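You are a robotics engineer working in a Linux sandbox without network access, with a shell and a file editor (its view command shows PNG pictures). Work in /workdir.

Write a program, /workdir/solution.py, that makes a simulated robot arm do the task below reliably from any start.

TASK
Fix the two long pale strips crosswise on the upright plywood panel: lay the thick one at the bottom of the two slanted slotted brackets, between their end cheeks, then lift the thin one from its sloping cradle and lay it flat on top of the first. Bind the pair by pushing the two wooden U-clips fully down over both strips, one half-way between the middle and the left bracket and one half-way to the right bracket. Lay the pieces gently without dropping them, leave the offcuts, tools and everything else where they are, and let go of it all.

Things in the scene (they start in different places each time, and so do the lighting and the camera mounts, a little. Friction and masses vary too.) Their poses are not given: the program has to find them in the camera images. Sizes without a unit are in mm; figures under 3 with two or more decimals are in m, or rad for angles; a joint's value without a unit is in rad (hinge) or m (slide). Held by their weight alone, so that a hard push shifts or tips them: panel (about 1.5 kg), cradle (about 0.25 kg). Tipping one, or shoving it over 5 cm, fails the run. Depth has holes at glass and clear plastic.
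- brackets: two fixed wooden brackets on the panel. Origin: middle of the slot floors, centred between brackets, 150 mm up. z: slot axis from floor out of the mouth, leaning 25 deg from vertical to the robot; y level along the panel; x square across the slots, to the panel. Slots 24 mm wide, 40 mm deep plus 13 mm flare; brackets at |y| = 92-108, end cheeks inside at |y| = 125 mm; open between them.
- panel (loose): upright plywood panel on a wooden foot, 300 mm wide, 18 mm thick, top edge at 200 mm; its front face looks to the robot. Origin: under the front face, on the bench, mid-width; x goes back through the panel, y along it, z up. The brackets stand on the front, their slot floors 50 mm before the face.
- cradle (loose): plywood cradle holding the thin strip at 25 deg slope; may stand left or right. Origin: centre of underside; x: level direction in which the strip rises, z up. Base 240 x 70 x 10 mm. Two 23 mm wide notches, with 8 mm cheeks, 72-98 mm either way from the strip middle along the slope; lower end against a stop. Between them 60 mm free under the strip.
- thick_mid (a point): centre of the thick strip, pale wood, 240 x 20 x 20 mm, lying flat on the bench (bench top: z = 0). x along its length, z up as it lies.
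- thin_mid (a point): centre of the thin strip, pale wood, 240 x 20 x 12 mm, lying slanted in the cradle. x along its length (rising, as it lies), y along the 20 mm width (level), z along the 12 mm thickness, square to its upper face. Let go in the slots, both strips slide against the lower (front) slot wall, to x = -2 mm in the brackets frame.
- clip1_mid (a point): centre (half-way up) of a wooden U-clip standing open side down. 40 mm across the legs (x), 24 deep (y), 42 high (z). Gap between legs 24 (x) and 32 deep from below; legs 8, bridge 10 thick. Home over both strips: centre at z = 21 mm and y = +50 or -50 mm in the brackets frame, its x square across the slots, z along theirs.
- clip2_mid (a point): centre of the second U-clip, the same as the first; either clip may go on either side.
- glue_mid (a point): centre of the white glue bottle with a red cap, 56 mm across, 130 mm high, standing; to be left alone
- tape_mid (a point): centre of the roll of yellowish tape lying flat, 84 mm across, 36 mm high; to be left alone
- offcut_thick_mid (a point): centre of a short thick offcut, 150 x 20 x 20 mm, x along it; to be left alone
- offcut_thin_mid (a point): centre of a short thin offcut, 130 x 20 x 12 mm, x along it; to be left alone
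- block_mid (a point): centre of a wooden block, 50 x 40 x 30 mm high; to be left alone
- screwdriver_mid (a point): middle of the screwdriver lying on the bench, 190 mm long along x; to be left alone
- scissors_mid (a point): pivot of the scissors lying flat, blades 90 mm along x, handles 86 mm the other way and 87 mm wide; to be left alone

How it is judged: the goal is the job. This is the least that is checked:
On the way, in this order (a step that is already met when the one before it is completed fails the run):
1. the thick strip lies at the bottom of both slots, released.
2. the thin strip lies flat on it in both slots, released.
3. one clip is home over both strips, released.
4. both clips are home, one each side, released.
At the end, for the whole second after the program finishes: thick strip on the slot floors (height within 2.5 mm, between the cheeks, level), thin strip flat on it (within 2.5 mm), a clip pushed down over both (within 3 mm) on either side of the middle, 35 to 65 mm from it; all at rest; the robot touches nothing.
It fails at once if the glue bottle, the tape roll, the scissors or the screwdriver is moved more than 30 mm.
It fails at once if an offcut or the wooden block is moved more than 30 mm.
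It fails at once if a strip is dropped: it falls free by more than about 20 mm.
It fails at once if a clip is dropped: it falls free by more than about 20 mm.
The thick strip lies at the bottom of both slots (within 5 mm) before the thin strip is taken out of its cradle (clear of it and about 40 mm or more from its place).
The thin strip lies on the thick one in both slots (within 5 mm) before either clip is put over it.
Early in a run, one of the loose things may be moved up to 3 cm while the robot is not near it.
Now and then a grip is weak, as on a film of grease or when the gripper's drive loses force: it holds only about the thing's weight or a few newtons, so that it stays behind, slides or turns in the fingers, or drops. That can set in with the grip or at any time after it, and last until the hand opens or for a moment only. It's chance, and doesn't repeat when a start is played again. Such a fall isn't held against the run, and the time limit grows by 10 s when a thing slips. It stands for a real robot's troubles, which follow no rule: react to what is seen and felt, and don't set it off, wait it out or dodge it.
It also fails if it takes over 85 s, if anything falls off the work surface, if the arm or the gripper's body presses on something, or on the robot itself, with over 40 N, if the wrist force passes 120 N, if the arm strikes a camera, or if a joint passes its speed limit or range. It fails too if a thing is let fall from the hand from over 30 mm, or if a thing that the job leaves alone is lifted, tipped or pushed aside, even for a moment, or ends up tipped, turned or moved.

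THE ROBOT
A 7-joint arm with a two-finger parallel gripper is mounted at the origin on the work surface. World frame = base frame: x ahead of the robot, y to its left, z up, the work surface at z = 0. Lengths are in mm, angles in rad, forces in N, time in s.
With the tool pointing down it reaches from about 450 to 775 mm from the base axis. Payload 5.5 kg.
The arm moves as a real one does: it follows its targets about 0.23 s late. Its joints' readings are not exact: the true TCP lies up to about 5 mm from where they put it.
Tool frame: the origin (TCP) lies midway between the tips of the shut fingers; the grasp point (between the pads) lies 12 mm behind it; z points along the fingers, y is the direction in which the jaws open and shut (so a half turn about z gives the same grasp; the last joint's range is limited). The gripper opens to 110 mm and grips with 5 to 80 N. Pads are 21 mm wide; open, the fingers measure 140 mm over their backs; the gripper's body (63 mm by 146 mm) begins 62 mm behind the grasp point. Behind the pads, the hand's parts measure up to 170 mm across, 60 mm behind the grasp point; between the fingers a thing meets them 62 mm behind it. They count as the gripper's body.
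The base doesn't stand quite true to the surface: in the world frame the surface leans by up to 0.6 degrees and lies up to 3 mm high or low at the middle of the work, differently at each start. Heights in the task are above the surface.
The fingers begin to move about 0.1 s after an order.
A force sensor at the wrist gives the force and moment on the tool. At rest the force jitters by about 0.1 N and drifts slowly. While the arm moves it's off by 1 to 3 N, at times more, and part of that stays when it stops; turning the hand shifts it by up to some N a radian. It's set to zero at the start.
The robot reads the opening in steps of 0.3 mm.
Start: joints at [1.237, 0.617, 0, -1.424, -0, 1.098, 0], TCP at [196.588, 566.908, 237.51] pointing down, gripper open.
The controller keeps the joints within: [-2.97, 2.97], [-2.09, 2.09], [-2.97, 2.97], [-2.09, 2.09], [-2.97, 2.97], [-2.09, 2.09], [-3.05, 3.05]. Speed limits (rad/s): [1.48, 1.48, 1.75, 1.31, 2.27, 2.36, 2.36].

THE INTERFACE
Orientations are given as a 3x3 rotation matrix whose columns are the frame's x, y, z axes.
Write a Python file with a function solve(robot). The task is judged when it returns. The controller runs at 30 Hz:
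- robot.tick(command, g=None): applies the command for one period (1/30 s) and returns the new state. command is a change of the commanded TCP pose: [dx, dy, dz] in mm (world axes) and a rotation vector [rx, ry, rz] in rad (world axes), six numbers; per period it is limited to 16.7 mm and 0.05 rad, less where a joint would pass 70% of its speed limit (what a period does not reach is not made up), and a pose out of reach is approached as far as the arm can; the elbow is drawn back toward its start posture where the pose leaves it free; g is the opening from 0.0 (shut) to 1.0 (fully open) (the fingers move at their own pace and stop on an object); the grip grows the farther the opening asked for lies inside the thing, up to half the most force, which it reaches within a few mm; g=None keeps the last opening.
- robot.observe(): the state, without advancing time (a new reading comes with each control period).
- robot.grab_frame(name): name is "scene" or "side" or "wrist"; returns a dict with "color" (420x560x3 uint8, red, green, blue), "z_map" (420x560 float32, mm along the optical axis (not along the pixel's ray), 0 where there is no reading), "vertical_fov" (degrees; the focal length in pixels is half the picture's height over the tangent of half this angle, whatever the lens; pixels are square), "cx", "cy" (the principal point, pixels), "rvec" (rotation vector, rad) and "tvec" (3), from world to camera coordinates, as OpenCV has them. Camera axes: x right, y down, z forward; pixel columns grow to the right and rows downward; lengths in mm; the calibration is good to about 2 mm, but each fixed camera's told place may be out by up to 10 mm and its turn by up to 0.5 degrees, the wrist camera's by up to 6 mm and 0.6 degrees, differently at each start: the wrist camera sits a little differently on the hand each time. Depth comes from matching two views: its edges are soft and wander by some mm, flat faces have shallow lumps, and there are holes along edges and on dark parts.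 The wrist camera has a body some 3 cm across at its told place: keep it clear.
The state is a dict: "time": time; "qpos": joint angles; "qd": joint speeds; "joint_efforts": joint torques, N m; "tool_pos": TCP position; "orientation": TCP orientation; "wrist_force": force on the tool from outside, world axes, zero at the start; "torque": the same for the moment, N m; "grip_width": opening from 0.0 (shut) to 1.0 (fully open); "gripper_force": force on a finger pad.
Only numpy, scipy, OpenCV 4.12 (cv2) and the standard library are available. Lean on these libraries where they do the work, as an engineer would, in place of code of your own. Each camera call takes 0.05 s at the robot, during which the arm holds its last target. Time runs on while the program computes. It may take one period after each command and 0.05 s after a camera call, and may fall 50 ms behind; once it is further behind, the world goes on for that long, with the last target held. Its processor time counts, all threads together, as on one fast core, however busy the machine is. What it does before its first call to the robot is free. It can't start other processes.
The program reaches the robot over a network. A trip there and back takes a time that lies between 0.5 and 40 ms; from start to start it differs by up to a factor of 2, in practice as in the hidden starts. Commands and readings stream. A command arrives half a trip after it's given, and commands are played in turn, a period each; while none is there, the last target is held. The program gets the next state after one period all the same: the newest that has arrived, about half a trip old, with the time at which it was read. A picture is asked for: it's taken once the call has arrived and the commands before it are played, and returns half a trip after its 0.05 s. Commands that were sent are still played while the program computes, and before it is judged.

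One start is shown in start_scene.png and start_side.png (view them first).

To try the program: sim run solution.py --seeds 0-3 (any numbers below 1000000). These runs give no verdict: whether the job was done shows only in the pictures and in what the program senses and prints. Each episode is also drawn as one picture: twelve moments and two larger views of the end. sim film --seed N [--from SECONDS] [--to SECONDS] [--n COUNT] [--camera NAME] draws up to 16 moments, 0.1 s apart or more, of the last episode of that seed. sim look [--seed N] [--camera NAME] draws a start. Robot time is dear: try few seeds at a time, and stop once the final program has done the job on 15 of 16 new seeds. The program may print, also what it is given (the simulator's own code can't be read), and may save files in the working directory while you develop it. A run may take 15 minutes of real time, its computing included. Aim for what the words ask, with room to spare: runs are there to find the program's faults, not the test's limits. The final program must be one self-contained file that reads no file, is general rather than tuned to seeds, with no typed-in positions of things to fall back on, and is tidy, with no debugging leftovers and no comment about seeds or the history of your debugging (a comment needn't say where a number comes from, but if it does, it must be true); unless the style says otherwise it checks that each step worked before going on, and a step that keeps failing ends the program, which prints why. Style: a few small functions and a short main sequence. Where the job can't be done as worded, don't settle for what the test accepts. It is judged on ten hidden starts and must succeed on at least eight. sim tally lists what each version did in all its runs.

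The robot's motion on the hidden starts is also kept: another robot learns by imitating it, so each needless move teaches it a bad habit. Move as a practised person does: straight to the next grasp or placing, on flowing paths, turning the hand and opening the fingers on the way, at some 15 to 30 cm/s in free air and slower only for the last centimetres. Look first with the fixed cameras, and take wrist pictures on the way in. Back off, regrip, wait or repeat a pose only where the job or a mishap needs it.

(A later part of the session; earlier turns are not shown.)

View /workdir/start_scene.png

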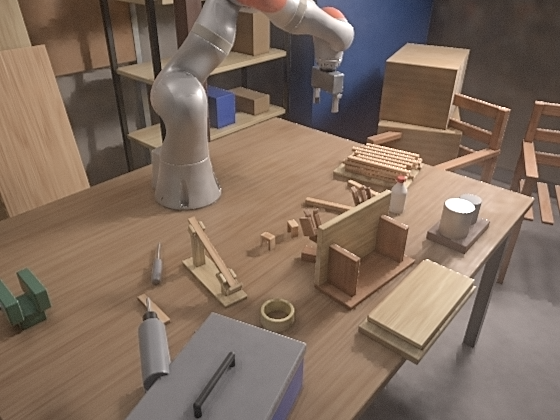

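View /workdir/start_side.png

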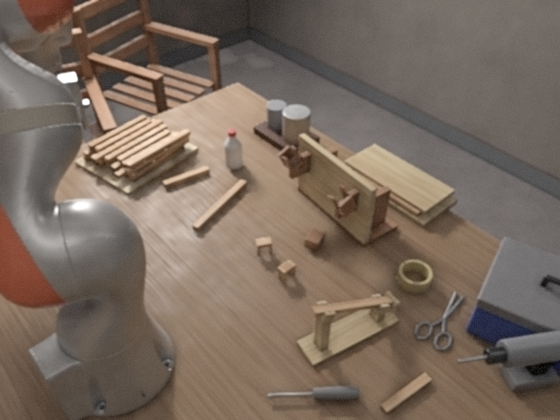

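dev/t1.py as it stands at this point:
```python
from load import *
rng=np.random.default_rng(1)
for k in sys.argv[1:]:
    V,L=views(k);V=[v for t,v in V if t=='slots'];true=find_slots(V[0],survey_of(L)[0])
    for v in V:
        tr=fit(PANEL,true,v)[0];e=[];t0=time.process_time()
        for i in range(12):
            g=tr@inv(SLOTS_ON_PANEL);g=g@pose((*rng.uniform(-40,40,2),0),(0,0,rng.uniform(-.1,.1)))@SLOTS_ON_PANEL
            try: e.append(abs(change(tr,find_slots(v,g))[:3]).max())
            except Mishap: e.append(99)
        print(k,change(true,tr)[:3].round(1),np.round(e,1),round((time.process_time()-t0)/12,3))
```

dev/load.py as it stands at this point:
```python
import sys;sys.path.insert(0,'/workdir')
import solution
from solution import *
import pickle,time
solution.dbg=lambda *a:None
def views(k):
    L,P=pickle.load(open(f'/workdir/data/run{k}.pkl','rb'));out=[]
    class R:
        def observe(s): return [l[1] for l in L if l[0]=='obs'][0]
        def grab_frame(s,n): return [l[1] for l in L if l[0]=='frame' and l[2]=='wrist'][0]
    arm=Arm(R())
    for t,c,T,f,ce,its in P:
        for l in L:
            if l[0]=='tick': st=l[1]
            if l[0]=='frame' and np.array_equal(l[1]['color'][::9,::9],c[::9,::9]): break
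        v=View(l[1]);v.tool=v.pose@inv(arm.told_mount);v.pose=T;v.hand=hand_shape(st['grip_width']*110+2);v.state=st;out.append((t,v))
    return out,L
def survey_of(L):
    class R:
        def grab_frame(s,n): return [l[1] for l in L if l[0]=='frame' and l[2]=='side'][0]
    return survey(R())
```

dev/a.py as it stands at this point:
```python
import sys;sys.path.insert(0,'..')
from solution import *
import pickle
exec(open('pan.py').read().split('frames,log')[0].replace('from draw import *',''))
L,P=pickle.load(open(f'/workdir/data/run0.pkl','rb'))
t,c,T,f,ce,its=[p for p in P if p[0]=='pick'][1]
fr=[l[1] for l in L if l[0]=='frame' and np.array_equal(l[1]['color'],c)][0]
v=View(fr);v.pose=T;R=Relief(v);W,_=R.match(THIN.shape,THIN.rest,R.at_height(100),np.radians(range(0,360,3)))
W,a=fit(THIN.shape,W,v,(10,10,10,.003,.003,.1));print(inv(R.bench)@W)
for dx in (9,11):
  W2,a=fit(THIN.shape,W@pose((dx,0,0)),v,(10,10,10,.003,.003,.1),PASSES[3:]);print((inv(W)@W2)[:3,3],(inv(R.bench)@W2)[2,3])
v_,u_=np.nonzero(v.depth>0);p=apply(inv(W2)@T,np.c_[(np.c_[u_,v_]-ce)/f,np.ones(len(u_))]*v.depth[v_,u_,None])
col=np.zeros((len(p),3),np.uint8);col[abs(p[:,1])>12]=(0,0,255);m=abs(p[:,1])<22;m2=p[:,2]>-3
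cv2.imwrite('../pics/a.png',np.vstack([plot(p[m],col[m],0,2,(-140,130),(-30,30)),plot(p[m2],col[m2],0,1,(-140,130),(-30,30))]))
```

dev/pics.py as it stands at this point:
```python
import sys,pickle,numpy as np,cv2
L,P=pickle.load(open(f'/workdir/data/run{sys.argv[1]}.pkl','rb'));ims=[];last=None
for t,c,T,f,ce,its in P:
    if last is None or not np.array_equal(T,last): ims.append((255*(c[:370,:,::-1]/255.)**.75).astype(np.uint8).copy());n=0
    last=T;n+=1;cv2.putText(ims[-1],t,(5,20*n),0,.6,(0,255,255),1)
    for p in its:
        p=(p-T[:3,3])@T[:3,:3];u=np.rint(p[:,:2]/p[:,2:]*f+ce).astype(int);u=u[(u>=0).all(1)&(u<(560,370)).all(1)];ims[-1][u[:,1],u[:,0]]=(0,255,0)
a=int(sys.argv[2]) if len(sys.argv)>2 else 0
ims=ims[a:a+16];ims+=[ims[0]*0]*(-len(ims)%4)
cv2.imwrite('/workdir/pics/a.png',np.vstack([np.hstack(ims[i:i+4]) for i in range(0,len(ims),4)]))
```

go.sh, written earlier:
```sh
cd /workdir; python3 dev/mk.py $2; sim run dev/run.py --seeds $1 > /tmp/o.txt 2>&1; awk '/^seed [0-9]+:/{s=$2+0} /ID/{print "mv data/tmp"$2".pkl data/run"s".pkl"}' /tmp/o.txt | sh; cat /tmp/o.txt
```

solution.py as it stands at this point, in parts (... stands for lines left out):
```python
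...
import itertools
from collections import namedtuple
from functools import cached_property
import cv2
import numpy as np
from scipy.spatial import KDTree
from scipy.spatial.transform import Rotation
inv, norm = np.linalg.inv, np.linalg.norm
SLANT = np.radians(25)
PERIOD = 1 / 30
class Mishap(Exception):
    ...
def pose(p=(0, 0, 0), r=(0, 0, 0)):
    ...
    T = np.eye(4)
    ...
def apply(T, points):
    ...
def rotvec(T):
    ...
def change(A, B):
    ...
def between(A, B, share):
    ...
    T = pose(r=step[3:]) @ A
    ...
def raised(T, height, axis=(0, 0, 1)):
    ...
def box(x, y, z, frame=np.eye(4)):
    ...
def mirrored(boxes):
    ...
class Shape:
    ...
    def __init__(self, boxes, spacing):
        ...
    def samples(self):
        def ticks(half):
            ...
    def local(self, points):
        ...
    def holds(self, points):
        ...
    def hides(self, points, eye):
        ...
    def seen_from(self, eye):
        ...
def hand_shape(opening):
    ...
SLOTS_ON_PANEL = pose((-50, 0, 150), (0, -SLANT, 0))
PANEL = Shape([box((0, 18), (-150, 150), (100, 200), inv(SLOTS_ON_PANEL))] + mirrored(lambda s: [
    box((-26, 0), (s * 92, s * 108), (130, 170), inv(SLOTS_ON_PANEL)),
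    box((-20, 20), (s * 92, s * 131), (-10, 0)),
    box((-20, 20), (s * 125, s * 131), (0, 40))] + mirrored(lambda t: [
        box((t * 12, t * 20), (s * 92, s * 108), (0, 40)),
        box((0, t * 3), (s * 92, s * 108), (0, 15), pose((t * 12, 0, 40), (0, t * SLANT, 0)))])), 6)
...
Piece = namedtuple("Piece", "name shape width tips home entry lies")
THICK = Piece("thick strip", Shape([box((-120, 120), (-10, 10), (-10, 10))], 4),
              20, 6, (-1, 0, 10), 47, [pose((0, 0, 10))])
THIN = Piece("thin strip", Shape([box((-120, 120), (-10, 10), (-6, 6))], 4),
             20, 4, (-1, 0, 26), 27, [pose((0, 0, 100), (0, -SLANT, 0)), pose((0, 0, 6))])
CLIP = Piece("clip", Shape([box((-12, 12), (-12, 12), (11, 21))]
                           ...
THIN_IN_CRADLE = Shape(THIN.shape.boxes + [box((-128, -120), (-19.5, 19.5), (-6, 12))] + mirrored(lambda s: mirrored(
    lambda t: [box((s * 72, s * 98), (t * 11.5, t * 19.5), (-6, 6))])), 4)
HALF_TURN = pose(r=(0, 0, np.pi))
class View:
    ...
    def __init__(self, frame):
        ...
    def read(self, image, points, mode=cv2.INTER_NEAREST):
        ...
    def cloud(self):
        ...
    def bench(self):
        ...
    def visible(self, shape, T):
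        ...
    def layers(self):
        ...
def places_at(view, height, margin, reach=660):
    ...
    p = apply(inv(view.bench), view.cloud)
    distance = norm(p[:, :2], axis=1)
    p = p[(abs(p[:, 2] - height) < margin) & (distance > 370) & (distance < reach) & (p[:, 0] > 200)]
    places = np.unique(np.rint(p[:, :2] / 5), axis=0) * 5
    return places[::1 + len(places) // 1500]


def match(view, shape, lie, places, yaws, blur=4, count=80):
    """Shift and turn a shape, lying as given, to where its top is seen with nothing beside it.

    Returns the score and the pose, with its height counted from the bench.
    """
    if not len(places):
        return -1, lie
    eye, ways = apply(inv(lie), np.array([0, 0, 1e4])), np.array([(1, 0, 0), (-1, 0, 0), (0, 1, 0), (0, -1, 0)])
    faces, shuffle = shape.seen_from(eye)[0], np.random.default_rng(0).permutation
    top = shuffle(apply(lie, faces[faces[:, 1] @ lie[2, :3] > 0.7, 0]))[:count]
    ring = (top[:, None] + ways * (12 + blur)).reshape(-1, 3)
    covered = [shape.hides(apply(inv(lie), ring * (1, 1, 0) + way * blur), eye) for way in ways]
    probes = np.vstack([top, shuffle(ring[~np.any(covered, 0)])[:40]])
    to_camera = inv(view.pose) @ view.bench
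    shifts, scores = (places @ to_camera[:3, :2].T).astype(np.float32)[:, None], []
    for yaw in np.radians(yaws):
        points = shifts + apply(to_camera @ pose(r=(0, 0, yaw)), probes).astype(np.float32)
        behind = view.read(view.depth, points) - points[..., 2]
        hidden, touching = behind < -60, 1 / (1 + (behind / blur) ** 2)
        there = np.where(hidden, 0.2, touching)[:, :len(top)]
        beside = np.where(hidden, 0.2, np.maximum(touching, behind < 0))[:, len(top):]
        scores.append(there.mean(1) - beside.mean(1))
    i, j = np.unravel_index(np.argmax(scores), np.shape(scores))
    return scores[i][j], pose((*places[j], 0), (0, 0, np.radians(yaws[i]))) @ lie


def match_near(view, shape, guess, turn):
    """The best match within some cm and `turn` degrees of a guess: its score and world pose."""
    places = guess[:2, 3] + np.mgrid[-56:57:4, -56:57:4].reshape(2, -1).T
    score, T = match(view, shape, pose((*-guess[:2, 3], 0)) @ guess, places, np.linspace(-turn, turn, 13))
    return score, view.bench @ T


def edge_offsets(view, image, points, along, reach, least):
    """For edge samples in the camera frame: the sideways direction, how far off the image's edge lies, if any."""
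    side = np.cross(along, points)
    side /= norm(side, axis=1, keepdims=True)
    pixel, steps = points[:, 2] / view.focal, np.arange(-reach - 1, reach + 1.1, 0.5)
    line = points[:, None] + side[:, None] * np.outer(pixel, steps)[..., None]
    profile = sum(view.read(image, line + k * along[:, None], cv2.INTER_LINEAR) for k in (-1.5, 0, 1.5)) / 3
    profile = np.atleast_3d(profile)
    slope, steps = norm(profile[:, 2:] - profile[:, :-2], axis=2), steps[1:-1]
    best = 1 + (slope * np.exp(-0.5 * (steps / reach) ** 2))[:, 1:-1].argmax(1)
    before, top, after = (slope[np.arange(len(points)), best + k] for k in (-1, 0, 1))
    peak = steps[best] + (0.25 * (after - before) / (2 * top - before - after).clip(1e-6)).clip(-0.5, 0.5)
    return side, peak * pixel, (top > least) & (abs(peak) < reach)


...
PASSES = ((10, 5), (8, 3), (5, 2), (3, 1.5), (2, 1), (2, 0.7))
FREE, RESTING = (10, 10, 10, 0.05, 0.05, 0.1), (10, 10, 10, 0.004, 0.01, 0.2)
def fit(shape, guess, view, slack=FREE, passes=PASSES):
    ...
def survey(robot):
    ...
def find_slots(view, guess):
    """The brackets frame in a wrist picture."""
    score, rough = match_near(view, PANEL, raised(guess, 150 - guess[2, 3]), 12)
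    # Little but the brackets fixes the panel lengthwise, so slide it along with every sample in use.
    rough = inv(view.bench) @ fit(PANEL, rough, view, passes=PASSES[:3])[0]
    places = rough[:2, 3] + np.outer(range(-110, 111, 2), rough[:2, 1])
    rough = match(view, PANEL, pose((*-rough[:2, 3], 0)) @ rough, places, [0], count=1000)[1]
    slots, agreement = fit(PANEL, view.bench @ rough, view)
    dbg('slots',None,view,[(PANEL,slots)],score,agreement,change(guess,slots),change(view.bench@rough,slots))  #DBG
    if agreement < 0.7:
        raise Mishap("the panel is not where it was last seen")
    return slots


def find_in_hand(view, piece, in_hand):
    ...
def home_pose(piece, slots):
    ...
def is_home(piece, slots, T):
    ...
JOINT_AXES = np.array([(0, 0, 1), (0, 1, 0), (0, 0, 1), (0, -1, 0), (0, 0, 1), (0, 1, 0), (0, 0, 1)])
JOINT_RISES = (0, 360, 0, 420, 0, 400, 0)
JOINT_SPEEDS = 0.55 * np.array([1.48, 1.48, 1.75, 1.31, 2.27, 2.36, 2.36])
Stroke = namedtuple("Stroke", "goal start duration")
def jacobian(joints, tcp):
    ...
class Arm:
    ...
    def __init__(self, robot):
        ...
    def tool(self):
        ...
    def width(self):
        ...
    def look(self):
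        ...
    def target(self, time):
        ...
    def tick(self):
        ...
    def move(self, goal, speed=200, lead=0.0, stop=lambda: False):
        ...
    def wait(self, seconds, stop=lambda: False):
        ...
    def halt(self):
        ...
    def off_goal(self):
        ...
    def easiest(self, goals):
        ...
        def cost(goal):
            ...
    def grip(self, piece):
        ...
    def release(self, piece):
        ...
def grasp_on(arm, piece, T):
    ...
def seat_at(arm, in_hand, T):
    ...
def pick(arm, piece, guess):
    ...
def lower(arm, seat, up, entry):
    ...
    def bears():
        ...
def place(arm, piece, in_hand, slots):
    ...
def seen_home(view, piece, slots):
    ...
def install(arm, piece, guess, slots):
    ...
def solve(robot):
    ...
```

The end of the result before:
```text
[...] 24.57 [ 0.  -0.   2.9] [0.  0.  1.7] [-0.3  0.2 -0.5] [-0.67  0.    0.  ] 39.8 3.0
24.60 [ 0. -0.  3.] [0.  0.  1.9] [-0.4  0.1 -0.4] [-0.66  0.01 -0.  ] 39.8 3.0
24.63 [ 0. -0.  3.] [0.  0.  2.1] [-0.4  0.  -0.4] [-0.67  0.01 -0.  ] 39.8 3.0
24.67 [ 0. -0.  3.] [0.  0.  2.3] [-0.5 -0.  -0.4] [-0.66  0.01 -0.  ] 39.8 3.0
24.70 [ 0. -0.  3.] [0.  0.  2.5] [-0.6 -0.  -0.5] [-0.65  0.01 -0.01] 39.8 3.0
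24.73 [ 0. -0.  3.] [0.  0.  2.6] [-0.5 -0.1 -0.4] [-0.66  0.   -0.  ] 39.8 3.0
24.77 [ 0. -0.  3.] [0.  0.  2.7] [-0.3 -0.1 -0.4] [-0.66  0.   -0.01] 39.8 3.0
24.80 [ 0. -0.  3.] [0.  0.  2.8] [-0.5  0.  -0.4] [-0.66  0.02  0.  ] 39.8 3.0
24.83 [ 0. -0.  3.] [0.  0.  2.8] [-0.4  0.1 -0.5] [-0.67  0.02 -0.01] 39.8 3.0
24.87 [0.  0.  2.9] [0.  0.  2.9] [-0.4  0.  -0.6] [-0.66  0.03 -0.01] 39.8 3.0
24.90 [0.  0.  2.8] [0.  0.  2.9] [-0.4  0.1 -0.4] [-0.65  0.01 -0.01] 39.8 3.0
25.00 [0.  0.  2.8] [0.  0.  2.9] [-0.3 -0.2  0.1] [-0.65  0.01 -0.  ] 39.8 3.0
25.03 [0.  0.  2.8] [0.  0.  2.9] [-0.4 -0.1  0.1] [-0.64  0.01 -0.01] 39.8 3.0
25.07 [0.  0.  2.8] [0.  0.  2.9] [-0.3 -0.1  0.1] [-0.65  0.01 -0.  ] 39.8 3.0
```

```bash
cd /workdir; python3 - <<'E'
s=open('solution.py').read()
a=s.index("    # Little but the brackets");b=s.index("    dbg('slots'")
s=s[:a]+'''    rough = fit(PANEL, rough, view, passes=PASSES[:3])[0]
    # With its ends out of the picture only the brackets fix the panel lengthwise, so try it at every shift.
    shifted = [rough @ pose((0, y, 0)) for y in range(-100, 101, 2)]
    rough = shifted[np.argmax(evidence(view, PANEL, shifted))]
    slots, agreement = fit(PANEL, rough, view)
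'''+s[b:].replace("view.bench@rough,slots","rough,slots")
s=s.replace(", blur=4, count=80)",", blur=4)").replace("[:count]","[:80]")
s=s.replace('''def edge_offsets''','''def evidence(view, shape, poses):
    """For like poses of a shape: how many of its face samples are seen there, less those that are seen through."""
    poses, faces = inv(view.pose) @ np.array(poses), shape.samples[0]
    faces = faces[((inv(poses[len(poses) // 2])[:3, 3] - faces[:, 0]) * faces[:, 1]).sum(1) > 0, 0]
    points = faces @ poses[:, :3, :3].transpose(0, 2, 1) + poses[:, None, :3, 3]
    behind = view.read(view.depth, points) - points[..., 2]
    return (abs(behind) < 3).sum(1) - (behind > 8).sum(1)


def edge_offsets''',1)
open('solution.py','w').write(s)
E
cd dev; export OMP_NUM_THREADS=1 OPENBLAS_NUM_THREADS=1; python3 t1.py 0 1; cat > a.py <<'E'
from load import *
for k in (0,1):
    V,L=views(k);V=[v for t,v in V if t=='slots'];true=find_slots(V[0],survey_of(L)[0])
    for v in V:
        tr=fit(PANEL,true,v)[0];e=evidence(v,PANEL,[tr@pose((0,y,0)) for y in range(-80,81,8)]);print(e-e[10])
import cProfile;cProfile.run('for i in range(10):find_slots(v,tr)',sort='cumtime')
E
python3 a.py | head -40
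```

```text
survey [([616.0, 31.0], 0.29), ([435.0, 265.0], 0.62), ([440.0, -285.0], 0.59), ([465.0, -60.0], 0.61), ([460.0, 70.0], 0.41)]
0 [-0.  0.  0.] [0. 0. 0. 0. 0. 0. 0. 0. 0. 0. 0. 0.] 0.086
0 [ 1.2 -0.  -0.6] [0. 0. 0. 0. 0. 0. 0. 0. 0. 0. 0. 0.] 0.085
0 [ 1.5  0.2 -0.4] [0. 0. 0. 0. 0. 0. 0. 0. 0. 0. 0. 0.] 0.088
0 [ 1.2  0.3 -0.7] [0.  0.  0.  0.  0.  0.  0.  0.  0.  0.  0.  0.1] 0.087
survey [([637.0, 31.0], 0.38), ([445.0, 275.0], 0.48), ([465.0, -315.0], 0.73), ([455.0, 50.0], 0.75), ([445.0, -85.0], 0.5)]
1 [-0.  0.  0.] [0. 0. 0. 0. 0. 0. 0. 0. 0. 0. 0. 0.] 0.081
1 [ 1.8 -1.7  0.6] [0.  0.  0.  0.  0.  0.  0.  0.  0.  0.  0.1 0. ] 0.081
1 [ 1.9 -1.7  0.9] [0.  0.  0.  0.  0.  0.  0.  0.  0.  0.1 0.  0. ] 0.084
1 [ 3.3 -1.7  0.9] [0.1 0.  0.  0.  0.1 0.1 0.  0.  0.1 0.  0.  0. ] 0.09
1 [11.5 -1.4 -1.8] [1.7 1.7 1.7 1.6 1.7 1.7 1.7 1.7 1.7 1.7 1.7 1.7] 0.088
survey [([616.0, 31.0], 0.29), ([435.0, 265.0], 0.62), ([440.0, -285.0], 0.59), ([465.0, -60.0], 0.61), ([460.0, 70.0], 0.41)]
[-658 -621 -607 -577 -564 -557 -448 -398 -412 -312    0 -215 -362 -401
 -376 -443 -491 -516 -520 -543 -584]
[-329 -304 -282 -260 -254 -237 -204 -184 -164 -130    0  -57 -129 -149
 -158 -170 -180 -207 -242 -258 -303]
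[-242 -225 -201 -181 -179 -163 -129 -131 -137  -77    0  -50  -63  -71
  -70  -95  -93 -100 -126 -132 -142]
[-272 -255 -232 -212 -195 -197 -162 -157 -151  -74    0  -57  -76 -116
  -90  -95 -112 -112 -127 -149 -129]
survey [([637.0, 31.0], 0.38), ([445.0, 275.0], 0.48), ([465.0, -315.0], 0.73), ([455.0, 50.0], 0.75), ([445.0, -85.0], 0.5)]
[-643 -608 -575 -537 -524 -518 -438 -434 -388 -221    0 -325 -424 -474
 -491 -592 -617 -617 -637 -665 -684]
[-380 -351 -319 -317 -296 -273 -249 -224 -212 -151    0  -75 -150 -163
 -183 -190 -211 -244 -243 -268 -321]
[-371 -383 -398 -411 -411 -401 -323 -287 -249 -175    0 -233 -349 -341
 -425 -511 -568 -542 -494 -478 -399]
[-215 -191 -185 -139  -79  -91 -108 -114  -96  -46    0  -76 -112 -168
 -176 -228 -270 -271 -313 -340 -360]
[ -94  -54    6   33   23    3  -12  -18  -33  -21    0  -75  -91 -102
 -107 -133 -148 -151 -173 -185 -202]
         71159 function calls (71158 primitive calls) in 0.799 seconds

   Ordered by: cumulative time

   ncalls  tottime  percall  cumtime  percall filename:lineno(function)
        1    0.000    0.000    0.799    0.799 {built-in method builtins.exec}
        1    0.000    0.000    0.799    0.799 <string>:1(<module>)
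       10    0.002    0.000    0.798    0.080 solution.py:311(find_slots)
       10    0.001    0.000    0.460    0.046 solution.py:229(match_near)
       10    0.194    0.019    0.458    0.046 solution.py:203(match)
      590    0.237    0.000    0.311    0.001 solution.py:156(read)
       20    0.012    0.001    0.280    0.014 solution.py:265(fit)
       90    0.023    0.000    0.135    0.002 solution.py:245(edge_offsets)
      140    0.019    0.000    0.118    0.001 solution.py:96(hides)
     1713    0.102    0.000    0.102    0.000 {method 'reduce' of 'numpy.ufunc' objects}
       90    0.001    0.000    0.094    0.001 {built-in method builtins.sum}
      360    0.020    0.000    0.093    0.000 solution.py:251(<genexpr>)
       30    0.005    0.000    0.091    0.003 solution.py:103(seen_from)
       20    0.001    0.000    0.091    0.005 solution.py:178(visible)
      590    0.049    0.000    0.049    0.000 {remap}
```

```bash
cd /workdir; cat > dev/grips.py <<'E'
import sys,pickle,numpy as np
for k in sys.argv[1:]:
    L,P=pickle.load(open(f'/workdir/data/run{k}.pkl','rb'));T=[l for l in L if l[0]=='tick'];out=[];last=None
    for l in T:
        s=l[1];key=(round(l[3]*110),int(s['gripper_force']>30)+int(s['gripper_force']>.05))
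        if key!=last and key[0] in (12,32,16): out.append(f"{s['time']:.2f}:w{s['grip_width']*110:.1f},F{s['gripper_force']:.1f},z{s['tool_pos'][2]:.0f}")
        last=key
    F=np.array([np.linalg.norm(l[1]['wrist_force']) for l in T]);t=np.array([l[1]['time'] for l in T])
    pk=[(round(float(t[i]),1),round(float(F[i]))) for i in range(len(F)) if F[i]>7 and F[i]==F[max(0,i-15):i+15].max()]
    print(k,' '.join(out),'\n   peaks',pk)
E
sh dev/go.sh 2-7 | grep -v -E "gripped|File|~~|drawn"; python3 dev/grips.py 1 2 3 4 5 6 7
```

```text
seed 2: stopped at 5.82 s: the force at the wrist passed 120 N (5.82 s, 0.1 s of it while the program computed)
  peaks (forces smoothed over 0.04 s; joint_speed as a share of its limit): {'wrist_N': 123.62, 'joint_speed': 0.42}
  printed:
    survey [([652.0, 34.0], 0.35), ([460.0, -270.0], 0.59), ([455.0, 295.0], 0.46), ([475.0, 100.0], 0.71), ([460.0, -60.0], 0.54)]
      4.5 pick 0.86 0.97 [-22.7, -11.4, -3.4, -0.5, 0.2, -3.4] [-2.8, 0.6, -0.1, -0.5, -0.0, -0.4]
    ID 375288
seed 3: ran (37.83 s, 0.23 s of it while the program computed)
  peaks (forces smoothed over 0.04 s; joint_speed as a share of its limit): {'wrist_N': 38.19, 'joint_speed': 0.54}
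  printed:
    survey [([627.0, -16.0], 0.42), ([475.0, 305.0], 0.61), ([490.0, -280.0], 0.57), ([445.0, -85.0], 0.77), ([465.0, 65.0], 0.75)]
      2.1 pick 0.9 0.99 [-5.9, -2.9, -3.1, -0.7, -0.8, 0.3] [6.2, 1.1, -0.1, -0.5, -0.3, 0.3]
      6.7 slots 0.59 0.95 [7.1, 2.0, -2.3, 0.5, -0.5, 1.3] [-0.1, -0.4, -0.0, 0.0, 0.0, 0.1]
      6.7 inhand 1.0 0.0 0.0 [-0.0, 0.0, -0.1, 0.0, 0.1, 0.0]
      9.4 lowered [0.0, 0.2, -0.1]
      9.4 inhand 1.0 0.0 0.0 [-0.0, 0.0, -0.1, 0.0, 0.1, 0.0]
     10.2 check 1.0 [-0.5, 0.0, 0.8, -0.1, 1.1, -0.1]
     12.7 pick 0.8 0.95 [-4.4, -0.8, -3.7, -0.3, -0.3, -1.2] [0.0, -1.6, 0.4, 0.1, -0.0, 1.8]
    thin strip: it slipped out of the fingers
    14.725 [ 490.3973015  -280.05689275  106.9668959 ]
     15.2 pick 0.68 0.97 [-4.1, -0.6, -3.7, -0.4, -0.3, -1.3] [0.4, -1.4, 0.5, 0.1, 0.0, 1.7]
     19.1 slots 0.3 0.94 [2.0, 37.5, -0.6, -0.4, -0.2, -11.8] [0.1, 0.5, -0.6, 0.2, -0.4, -0.1]
     19.1 inhand 0.98 0.0 0.0 [-0.0, -0.0, -0.3, -0.0, 0.2, 0.0]
     21.3 lowered [-0.1, -0.3, -1.1]
     21.3 inhand 0.97 0.0 0.0 [0.0, -0.0, 0.1, -0.0, -0.1, 0.0]
     22.1 check 0.99 [-0.7, 0.0, 0.8, -0.1, -0.1, 0.0]
     23.0 pick 0.91 0.99 [-0.7, -3.8, -4.3, -0.6, -0.9, -4.9] [-0.4, 0.1, -0.0, -0.3, -0.1, -4.9]
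     25.9 slots 0.3 0.92 [-0.3, 0.1, 1.2, 0.1, 0.4, -0.3] [-0.4, 0.2, -0.2, 0.3, 0.1, -0.3]
     25.9 inhand 0.98 0.0 0.0 [-0.4, 0.0, -0.3, 0.0, 0.0, -0.0]
     25.9 thin 0.99 [-1.8, -0.0, 26.0]
     28.1 lowered [-0.1, -0.2, -0.1]
     28.1 inhand 0.97 0.0 0.0 [-0.0, 0.0, 0.0, 0.0, 0.2, -0.0]
     28.9 check 1.0 [-2.4, -1.1, 0.1, 0.3, 0.3, -0.4]
     30.2 pick 0.9 0.96 [-0.8, -1.0, -4.7, -0.7, -0.9, 3.6] [-0.5, -1.1, -0.2, -0.5, -0.1, 3.6]
     33.1 slots 0.29 0.95 [1.6, -0.5, -1.0, -0.2, -0.4, 0.2] [0.3, 0.7, -0.4, 0.1, -0.2, -0.1]
     33.1 inhand 0.97 0.0 0.0 [-0.6, 0.0, -0.1, 0.0, 0.5, -0.0]
     33.1 thin 0.71 [-4.1, -0.0, 26.9]
     35.2 lowered [0.1, -0.2, -0.7]
     35.2 inhand 0.96 0.0 0.0 [-0.0, 0.0, -0.1, 0.0, 0.1, -0.0]
     36.0 check 0.99 [-1.7, -0.5, 0.7, -0.8, 0.0, -0.1]
    ID 358547
seed 4: stopped at 13.57 s: the program stopped with an error, or used up its computing time (13.57 s, 0.27 s of it while the program computed)
  peaks (forces smoothed over 0.04 s; joint_speed as a share of its limit): {'wrist_N': 6.71, 'joint_speed': 0.35}
  printed:
    Traceback (most recent call last):
    program.Mishap: it does not go down into its place
    survey [([637.0, -6.0], 0.41), ([435.0, 270.0], 0.51), ([470.0, -295.0], 0.69), ([465.0, -75.0], 0.72), ([460.0, 50.0], 0.58)]
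      2.0 pick 0.82 0.89 [12.3, 11.3, 0.9, -1.2, 0.5, -2.0] [0.2, -0.7, -0.1, -0.8, 0.0, 1.0]
      6.2 slots 0.53 0.95 [23.3, 8.8, 0.0, 0.2, 0.1, 1.3] [-0.0, -0.1, -0.2, 0.0, -0.1, 0.1]
      6.2 inhand 0.98 0.0 0.0 [-0.0, 0.0, -0.2, 0.0, 0.1, -0.0]
      8.1 lowered [-0.0, 0.1, -34.0]
      8.1 inhand 0.98 0.0 0.0 [0.0, 0.0, -0.0, 0.0, -4.1, -0.0]
    thick strip: it stopped short, lining it up again
      8.9 slots 0.37 0.95 [-0.1, 0.5, -0.2, 0.1, 0.0, 0.0] [0.2, 1.2, -0.2, 0.2, -0.2, 0.0]
      8.9 inhand 1.0 0.0 0.0 [0.0, 0.0, -0.2, 0.0, -0.5, -0.0]
     10.8 lowered [2.7, 0.1, -33.9]
     10.8 inhand 1.0 0.0 0.0 [0.1, 0.0, -0.5, 0.0, -3.8, -0.0]
    thick strip: it stopped short, lining it up again
     11.6 slots 0.36 0.95 [-0.2, 0.5, -0.4, -0.0, -0.0, 0.0] [0.2, 1.6, -0.3, -0.0, -0.3, -0.0]
     11.6 inhand 1.0 0.0 0.0 [0.0, -0.0, -0.1, 0.0, -0.8, -0.0]
     13.3 lowered [5.8, 0.4, -35.9]
     13.3 inhand 1.0 0.0 0.0 [0.1, 0.0, -0.5, 0.0, -2.9, -0.0]
    thick strip: it stopped short, lining it up again
    thick strip: it does not go down into its place
    ID 361014
seed 5: stopped at 15.97 s: the program stopped with an error, or used up its computing time (15.97 s, 0.32 s of it while the program computed)
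  peaks (forces smoothed over 0.04 s; joint_speed as a share of its limit): {'wrist_N': 100.08, 'joint_speed': 0.55}
  printed:
    Traceback (most recent call last):
    program.Mishap: it does not go down into its place
    survey [([612.0, -34.0], 0.36), ([485.0, -295.0], 0.65), ([470.0, 305.0], 0.34), ([445.0, -105.0], 0.76), ([440.0, 55.0], 0.68)]
      4.7 pick 0.82 0.92 [9.2, -8.1, -5.2, -0.3, 0.4, -1.2] [-2.9, -0.1, -0.1, -0.4, 0.1, -1.2]
      8.7 slots 0.54 0.94 [27.9, -22.2, -4.0, 0.8, 0.3, -2.4] [-0.1, 1.3, 0.2, 0.1, 0.0, 0.0]
      8.7 inhand 0.91 0.0 0.0 [-0.1, 0.0, 6.6, -0.0, -1.2, -0.0]
     10.6 lowered [8.7, 18.7, -47.2]
     10.6 inhand 0.9 0.0 0.0 [-0.0, 0.0, -0.2, 0.0, 3.8, -0.0]
    thick strip: it stopped short, lining it up again
     11.4 slots 0.35 0.96 [0.8, 1.6, 0.4, 0.1, 0.1, -0.6] [-0.2, 0.9, 0.2, 0.1, 0.1, 0.0]
     11.4 inhand 0.92 0.0 0.0 [-0.0, 0.0, -0.1, 0.0, 0.3, -0.0]
     13.2 lowered [5.3, 18.7, -49.3]
     13.2 inhand 0.91 0.0 0.0 [-0.0, 0.0, -0.4, 0.0, 2.7, -0.0]
    thick strip: it stopped short, lining it up again
     14.0 slots 0.34 0.95 [0.2, -0.0, 0.1, 0.0, -0.1, 0.0] [-0.2, 1.2, 0.1, 0.2, -0.1, 0.1]
     14.0 inhand 0.93 0.0 0.0 [0.0, 0.0, 0.0, 0.0, 0.1, -0.0]
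     15.7 lowered [2.9, 18.7, -49.4]
     15.7 inhand 0.89 0.0 0.0 [-0.1, 0.0, -0.4, 0.0, 2.5, -0.0]
    thick strip: it stopped short, lining it up again
    thick strip: it does not go down into its place
    ID 340490
seed 6: stopped at 15.69 s: the program stopped with an error, or used up its computing time (15.69 s, 0.23 s of it while the program computed)
  peaks (forces smoothed over 0.04 s; joint_speed as a share of its limit): {'wrist_N': 56.92, 'joint_speed': 0.43}
  printed:
    Traceback (most recent call last):
    program.Mishap: it does not go down into its place
    survey [([626.0, -11.0], 0.36), ([465.0, -300.0], 0.68), ([450.0, 295.0], 0.38), ([470.0, 70.0], 0.56), ([475.0, -70.0], 0.55)]
      4.7 pick 0.86 0.97 [-23.0, -17.6, 0.7, -0.7, 0.6, 1.0] [0.9, -1.6, -0.2, -0.5, -0.2, 1.0]
      8.9 slots 0.43 0.93 [5.1, -0.3, -1.0, 0.1, 0.5, -0.4] [-0.0, -0.9, -0.5, 0.3, -0.2, -0.1]
      8.9 inhand 0.94 0.0 0.0 [-0.2, 0.0, 10.2, 0.0, -1.0, -0.0]
     10.5 lowered [-11.4, -27.5, -53.2]
     10.5 inhand 0.94 0.0 0.0 [0.0, 0.0, -0.1, 0.0, -1.1, 0.0]
    thick strip: it stopped short, lining it up again
     11.3 slots 0.32 0.93 [7.5, 2.9, -0.4, -0.0, -0.3, -1.1] [-0.1, -0.4, -0.6, 0.3, -0.2, -0.2]
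     11.3 inhand 0.92 0.0 0.0 [0.0, 0.0, -0.1, 0.0, 0.7, -0.0]
     13.0 lowered [-11.0, -26.4, -53.0]
     13.0 inhand 0.92 0.0 0.0 [0.0, 0.0, -0.2, 0.0, -1.0, -0.0]
    thick strip: it stopped short, lining it up again
     13.8 slots 0.41 0.95 [9.2, 3.9, 0.0, 0.0, 0.0, -0.9] [-0.1, 0.7, -0.6, 0.2, -0.2, -0.2]
     13.8 inhand 0.91 0.0 0.0 [-0.0, 0.0, 0.3, 0.0, 1.0, -0.0]
     15.4 lowered [-11.1, -25.8, -53.0]
     15.4 inhand 0.94 0.0 0.0 [0.0, 0.0, -0.3, 0.0, -0.8, -0.0]
    thick strip: it stopped short, lining it up again
    thick strip: it does not go down into its place
    ID 371744
seed 7: ran (35.5 s, 0.19 s of it while the program computed)
  peaks (forces smoothed over 0.04 s; joint_speed as a share of its limit): {'wrist_N': 23.38, 'joint_speed': 0.51}
  printed:
    survey [([631.0, 46.0], 0.37), ([445.0, 315.0], 0.62), ([475.0, -285.0], 0.66), ([470.0, 90.0], 0.76), ([440.0, -65.0], 0.66)]
      1.9 pick 0.88 0.99 [12.3, -14.4, 3.0, -0.5, -0.1, -2.3] [-7.7, 1.6, -0.2, -0.7, 0.1, 0.7]
      5.8 slots 0.49 0.94 [13.9, -7.6, 1.4, 0.8, -0.2, 0.7] [-0.0, -0.5, -0.1, -0.0, 0.1, 0.0]
      5.8 inhand 1.0 0.0 0.0 [0.0, 0.0, 0.5, 0.0, 0.1, -0.0]
      8.6 lowered [0.0, 0.4, 0.2]
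      8.6 inhand 1.0 0.0 0.0 [-0.0, 0.0, 0.1, 0.0, -0.2, -0.0]
      9.4 check 1.0 [-1.0, 0.0, 0.5, 0.1, 1.9, -0.1]
     11.1 pick 0.51 0.94 [5.7, -10.2, -1.2, -0.5, -0.7, 2.4] [2.7, -1.8, -0.1, -0.7, -0.2, -0.6]
     14.9 slots 0.39 0.92 [1.4, 0.4, -0.5, 0.0, -0.3, 0.0] [-0.0, -0.1, -0.3, 0.1, -0.4, 0.1]
     14.9 inhand 0.99 0.0 0.0 [0.0, 0.0, 0.4, 0.0, 0.0, -0.0]
     17.2 lowered [0.0, 0.3, -0.2]
     17.2 inhand 1.0 0.0 0.0 [0.0, 0.0, -0.1, 0.0, -0.0, 0.0]
     18.0 check 1.0 [0.0, -0.0, 0.7, 0.0, 0.0, -0.2]
     20.8 pick 0.92 0.99 [1.7, -9.1, 0.7, -0.3, 0.2, 29.4] [-2.2, -1.1, -0.1, -0.4, 0.2, -0.6]
     23.7 slots 0.25 0.92 [0.0, -2.0, 0.2, -0.5, 0.1, -0.6] [-0.3, -0.2, -0.6, 0.1, -0.0, -0.2]
     23.7 inhand 0.98 0.0 0.0 [-0.6, 0.0, 0.3, 0.0, 0.3, -0.0]
     23.7 thin 0.96 [-3.7, 0.0, 26.7]
     25.9 lowered [-0.1, -0.2, -0.2]
     25.9 inhand 0.97 0.0 0.0 [0.1, 0.0, -0.0, 0.0, 0.2, -0.0]
     26.7 check 0.99 [-1.8, -1.1, 0.2, -0.6, 0.2, -0.4]
     27.9 pick 0.93 0.99 [28.0, -2.2, 0.0, -0.7, 0.3, 17.4] [0.1, -2.2, -0.1, -0.7, 0.4, 2.4]
     30.8 slots 0.32 0.94 [2.1, 0.0, -0.8, 0.0, -0.6, 0.2] [0.0, 0.1, -0.9, 0.1, -0.6, -0.1]
     30.8 inhand 0.99 0.0 0.0 [-0.6, 0.0, 0.6, 0.0, 0.2, -0.0]
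     30.8 thin 0.78 [-3.4, -0.0, 27.1]
     32.9 lowered [0.1, -0.2, -0.8]
     32.9 inhand 0.96 0.0 0.0 [-0.0, 0.0, -0.0, 0.0, -0.1, -0.0]
     33.7 check 1.0 [-1.6, -0.9, 0.5, -0.6, 0.1, -0.4]
    ID 333464
6 run
1 3.45:w36.0,F0.0,z2 3.62:w19.8,F29.6,z2 3.65:w19.8,F40.0,z2 12.62:w36.0,F0.0,z96 12.78:w19.8,F27.8,z95 12.82:w19.8,F40.0,z95 20.69:w56.0,F0.0,z11 20.86:w39.8,F25.8,z10 20.89:w39.5,F40.0,z10 22.63:w39.8,F16.9,z245 28.17:w56.0,F0.0,z12 28.33:w39.8,F28.4,z11 28.37:w39.8,F40.0,z11 
   peaks [(8.5, 17), (17.8, 18), (30.8, 69), (33.7, 20)]
2  
   peaks [(5.8, 139)]
3 3.55:w36.0,F0.0,z2 3.75:w19.8,F40.0,z1 14.12:w36.0,F0.0,z93 14.29:w20.8,F0.5,z93 14.32:w19.8,F40.0,z93 14.49:w19.8,F30.0,z93 14.72:w16.0,F0.0,z107 16.64:w36.0,F0.0,z93 16.84:w19.8,F40.0,z93 24.32:w56.0,F0.0,z9 24.48:w40.9,F0.4,z9 24.52:w39.8,F40.0,z9 31.50:w56.0,F0.0,z9 31.70:w39.5,F40.0,z8 
   peaks [(9.4, 17), (18.1, 15), (21.3, 21), (28.2, 31), (35.2, 24)]
4 3.48:w36.0,F0.0,z6 3.68:w19.8,F40.0,z5 
   peaks [(13.2, 25)]
5 6.43:w36.0,F0.1,z6 6.60:w19.8,F39.3,z6 
   peaks [(5.9, 135)]
6 6.36:w36.0,F0.0,z15 6.53:w19.8,F34.3,z15 
   peaks [(5.9, 75), (10.5, 43), (13.0, 45), (15.4, 44)]
7 3.34:w36.0,F0.0,z8 3.54:w19.8,F40.0,z7 12.52:w36.0,F0.0,z96 12.72:w19.5,F40.0,z95 22.13:w56.0,F0.0,z14 22.33:w39.5,F40.0,z14 29.23:w56.0,F0.0,z14 29.43:w39.5,F40.0,z13 
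   peaks [(8.6, 21), (17.2, 17), (26.0, 17), (32.9, 17)]
```

```bash
cd /workdir/dev; python3 pics.py 4; cat > a.py <<'E'
from load import *
for k in range(0,8):
  L,P=pickle.load(open(f'/workdir/data/run{k}.pkl','rb'));q=np.array([l[1]['qpos'] for l in L if l[0]=='tick']);print(k,q.min(0).round(2),q.max(0).round(2))
E
python3 a.py
```

View /workdir/pics/a.png

```text
0 [-0.32  0.24 -0.36 -2.   -0.32  0.34 -1.42] [ 1.24  0.94  0.14 -1.21  0.14  1.55  0.1 ]
1 [-0.52  0.26 -0.35 -1.96 -0.28  0.33 -2.01] [ 1.24  0.99  0.37 -1.03  0.41  1.66  1.32]
2 [-0.37  0.24 -0.44 -2.09  0.    0.61 -0.69] [ 1.24  0.87  0.   -1.42  0.26  1.1   0.01]
3 [-0.45  0.22 -0.56 -2.01 -0.43  0.3  -1.93] [ 1.24  0.96  0.21 -1.07  0.29  1.62  1.64]
4 [-0.09  0.29 -0.54 -1.97 -0.    0.37 -0.  ] [ 1.24  0.88  0.08 -1.42  0.25  1.1   1.63]
5 [-0.43  0.24 -0.43 -2.09 -0.    0.42 -0.65] [ 1.24  0.97  0.   -1.42  0.42  1.1   1.33]
6 [-0.46  0.23 -0.43 -2.09 -0.15  0.47 -1.58] [ 1.24  0.9   0.24 -1.42  0.25  1.1   0.  ]
7 [-0.28  0.24 -0.52 -1.98 -0.51  0.31 -1.4 ] [ 1.24  0.97  0.48 -1.14  0.23  1.55  2.5 ]
```

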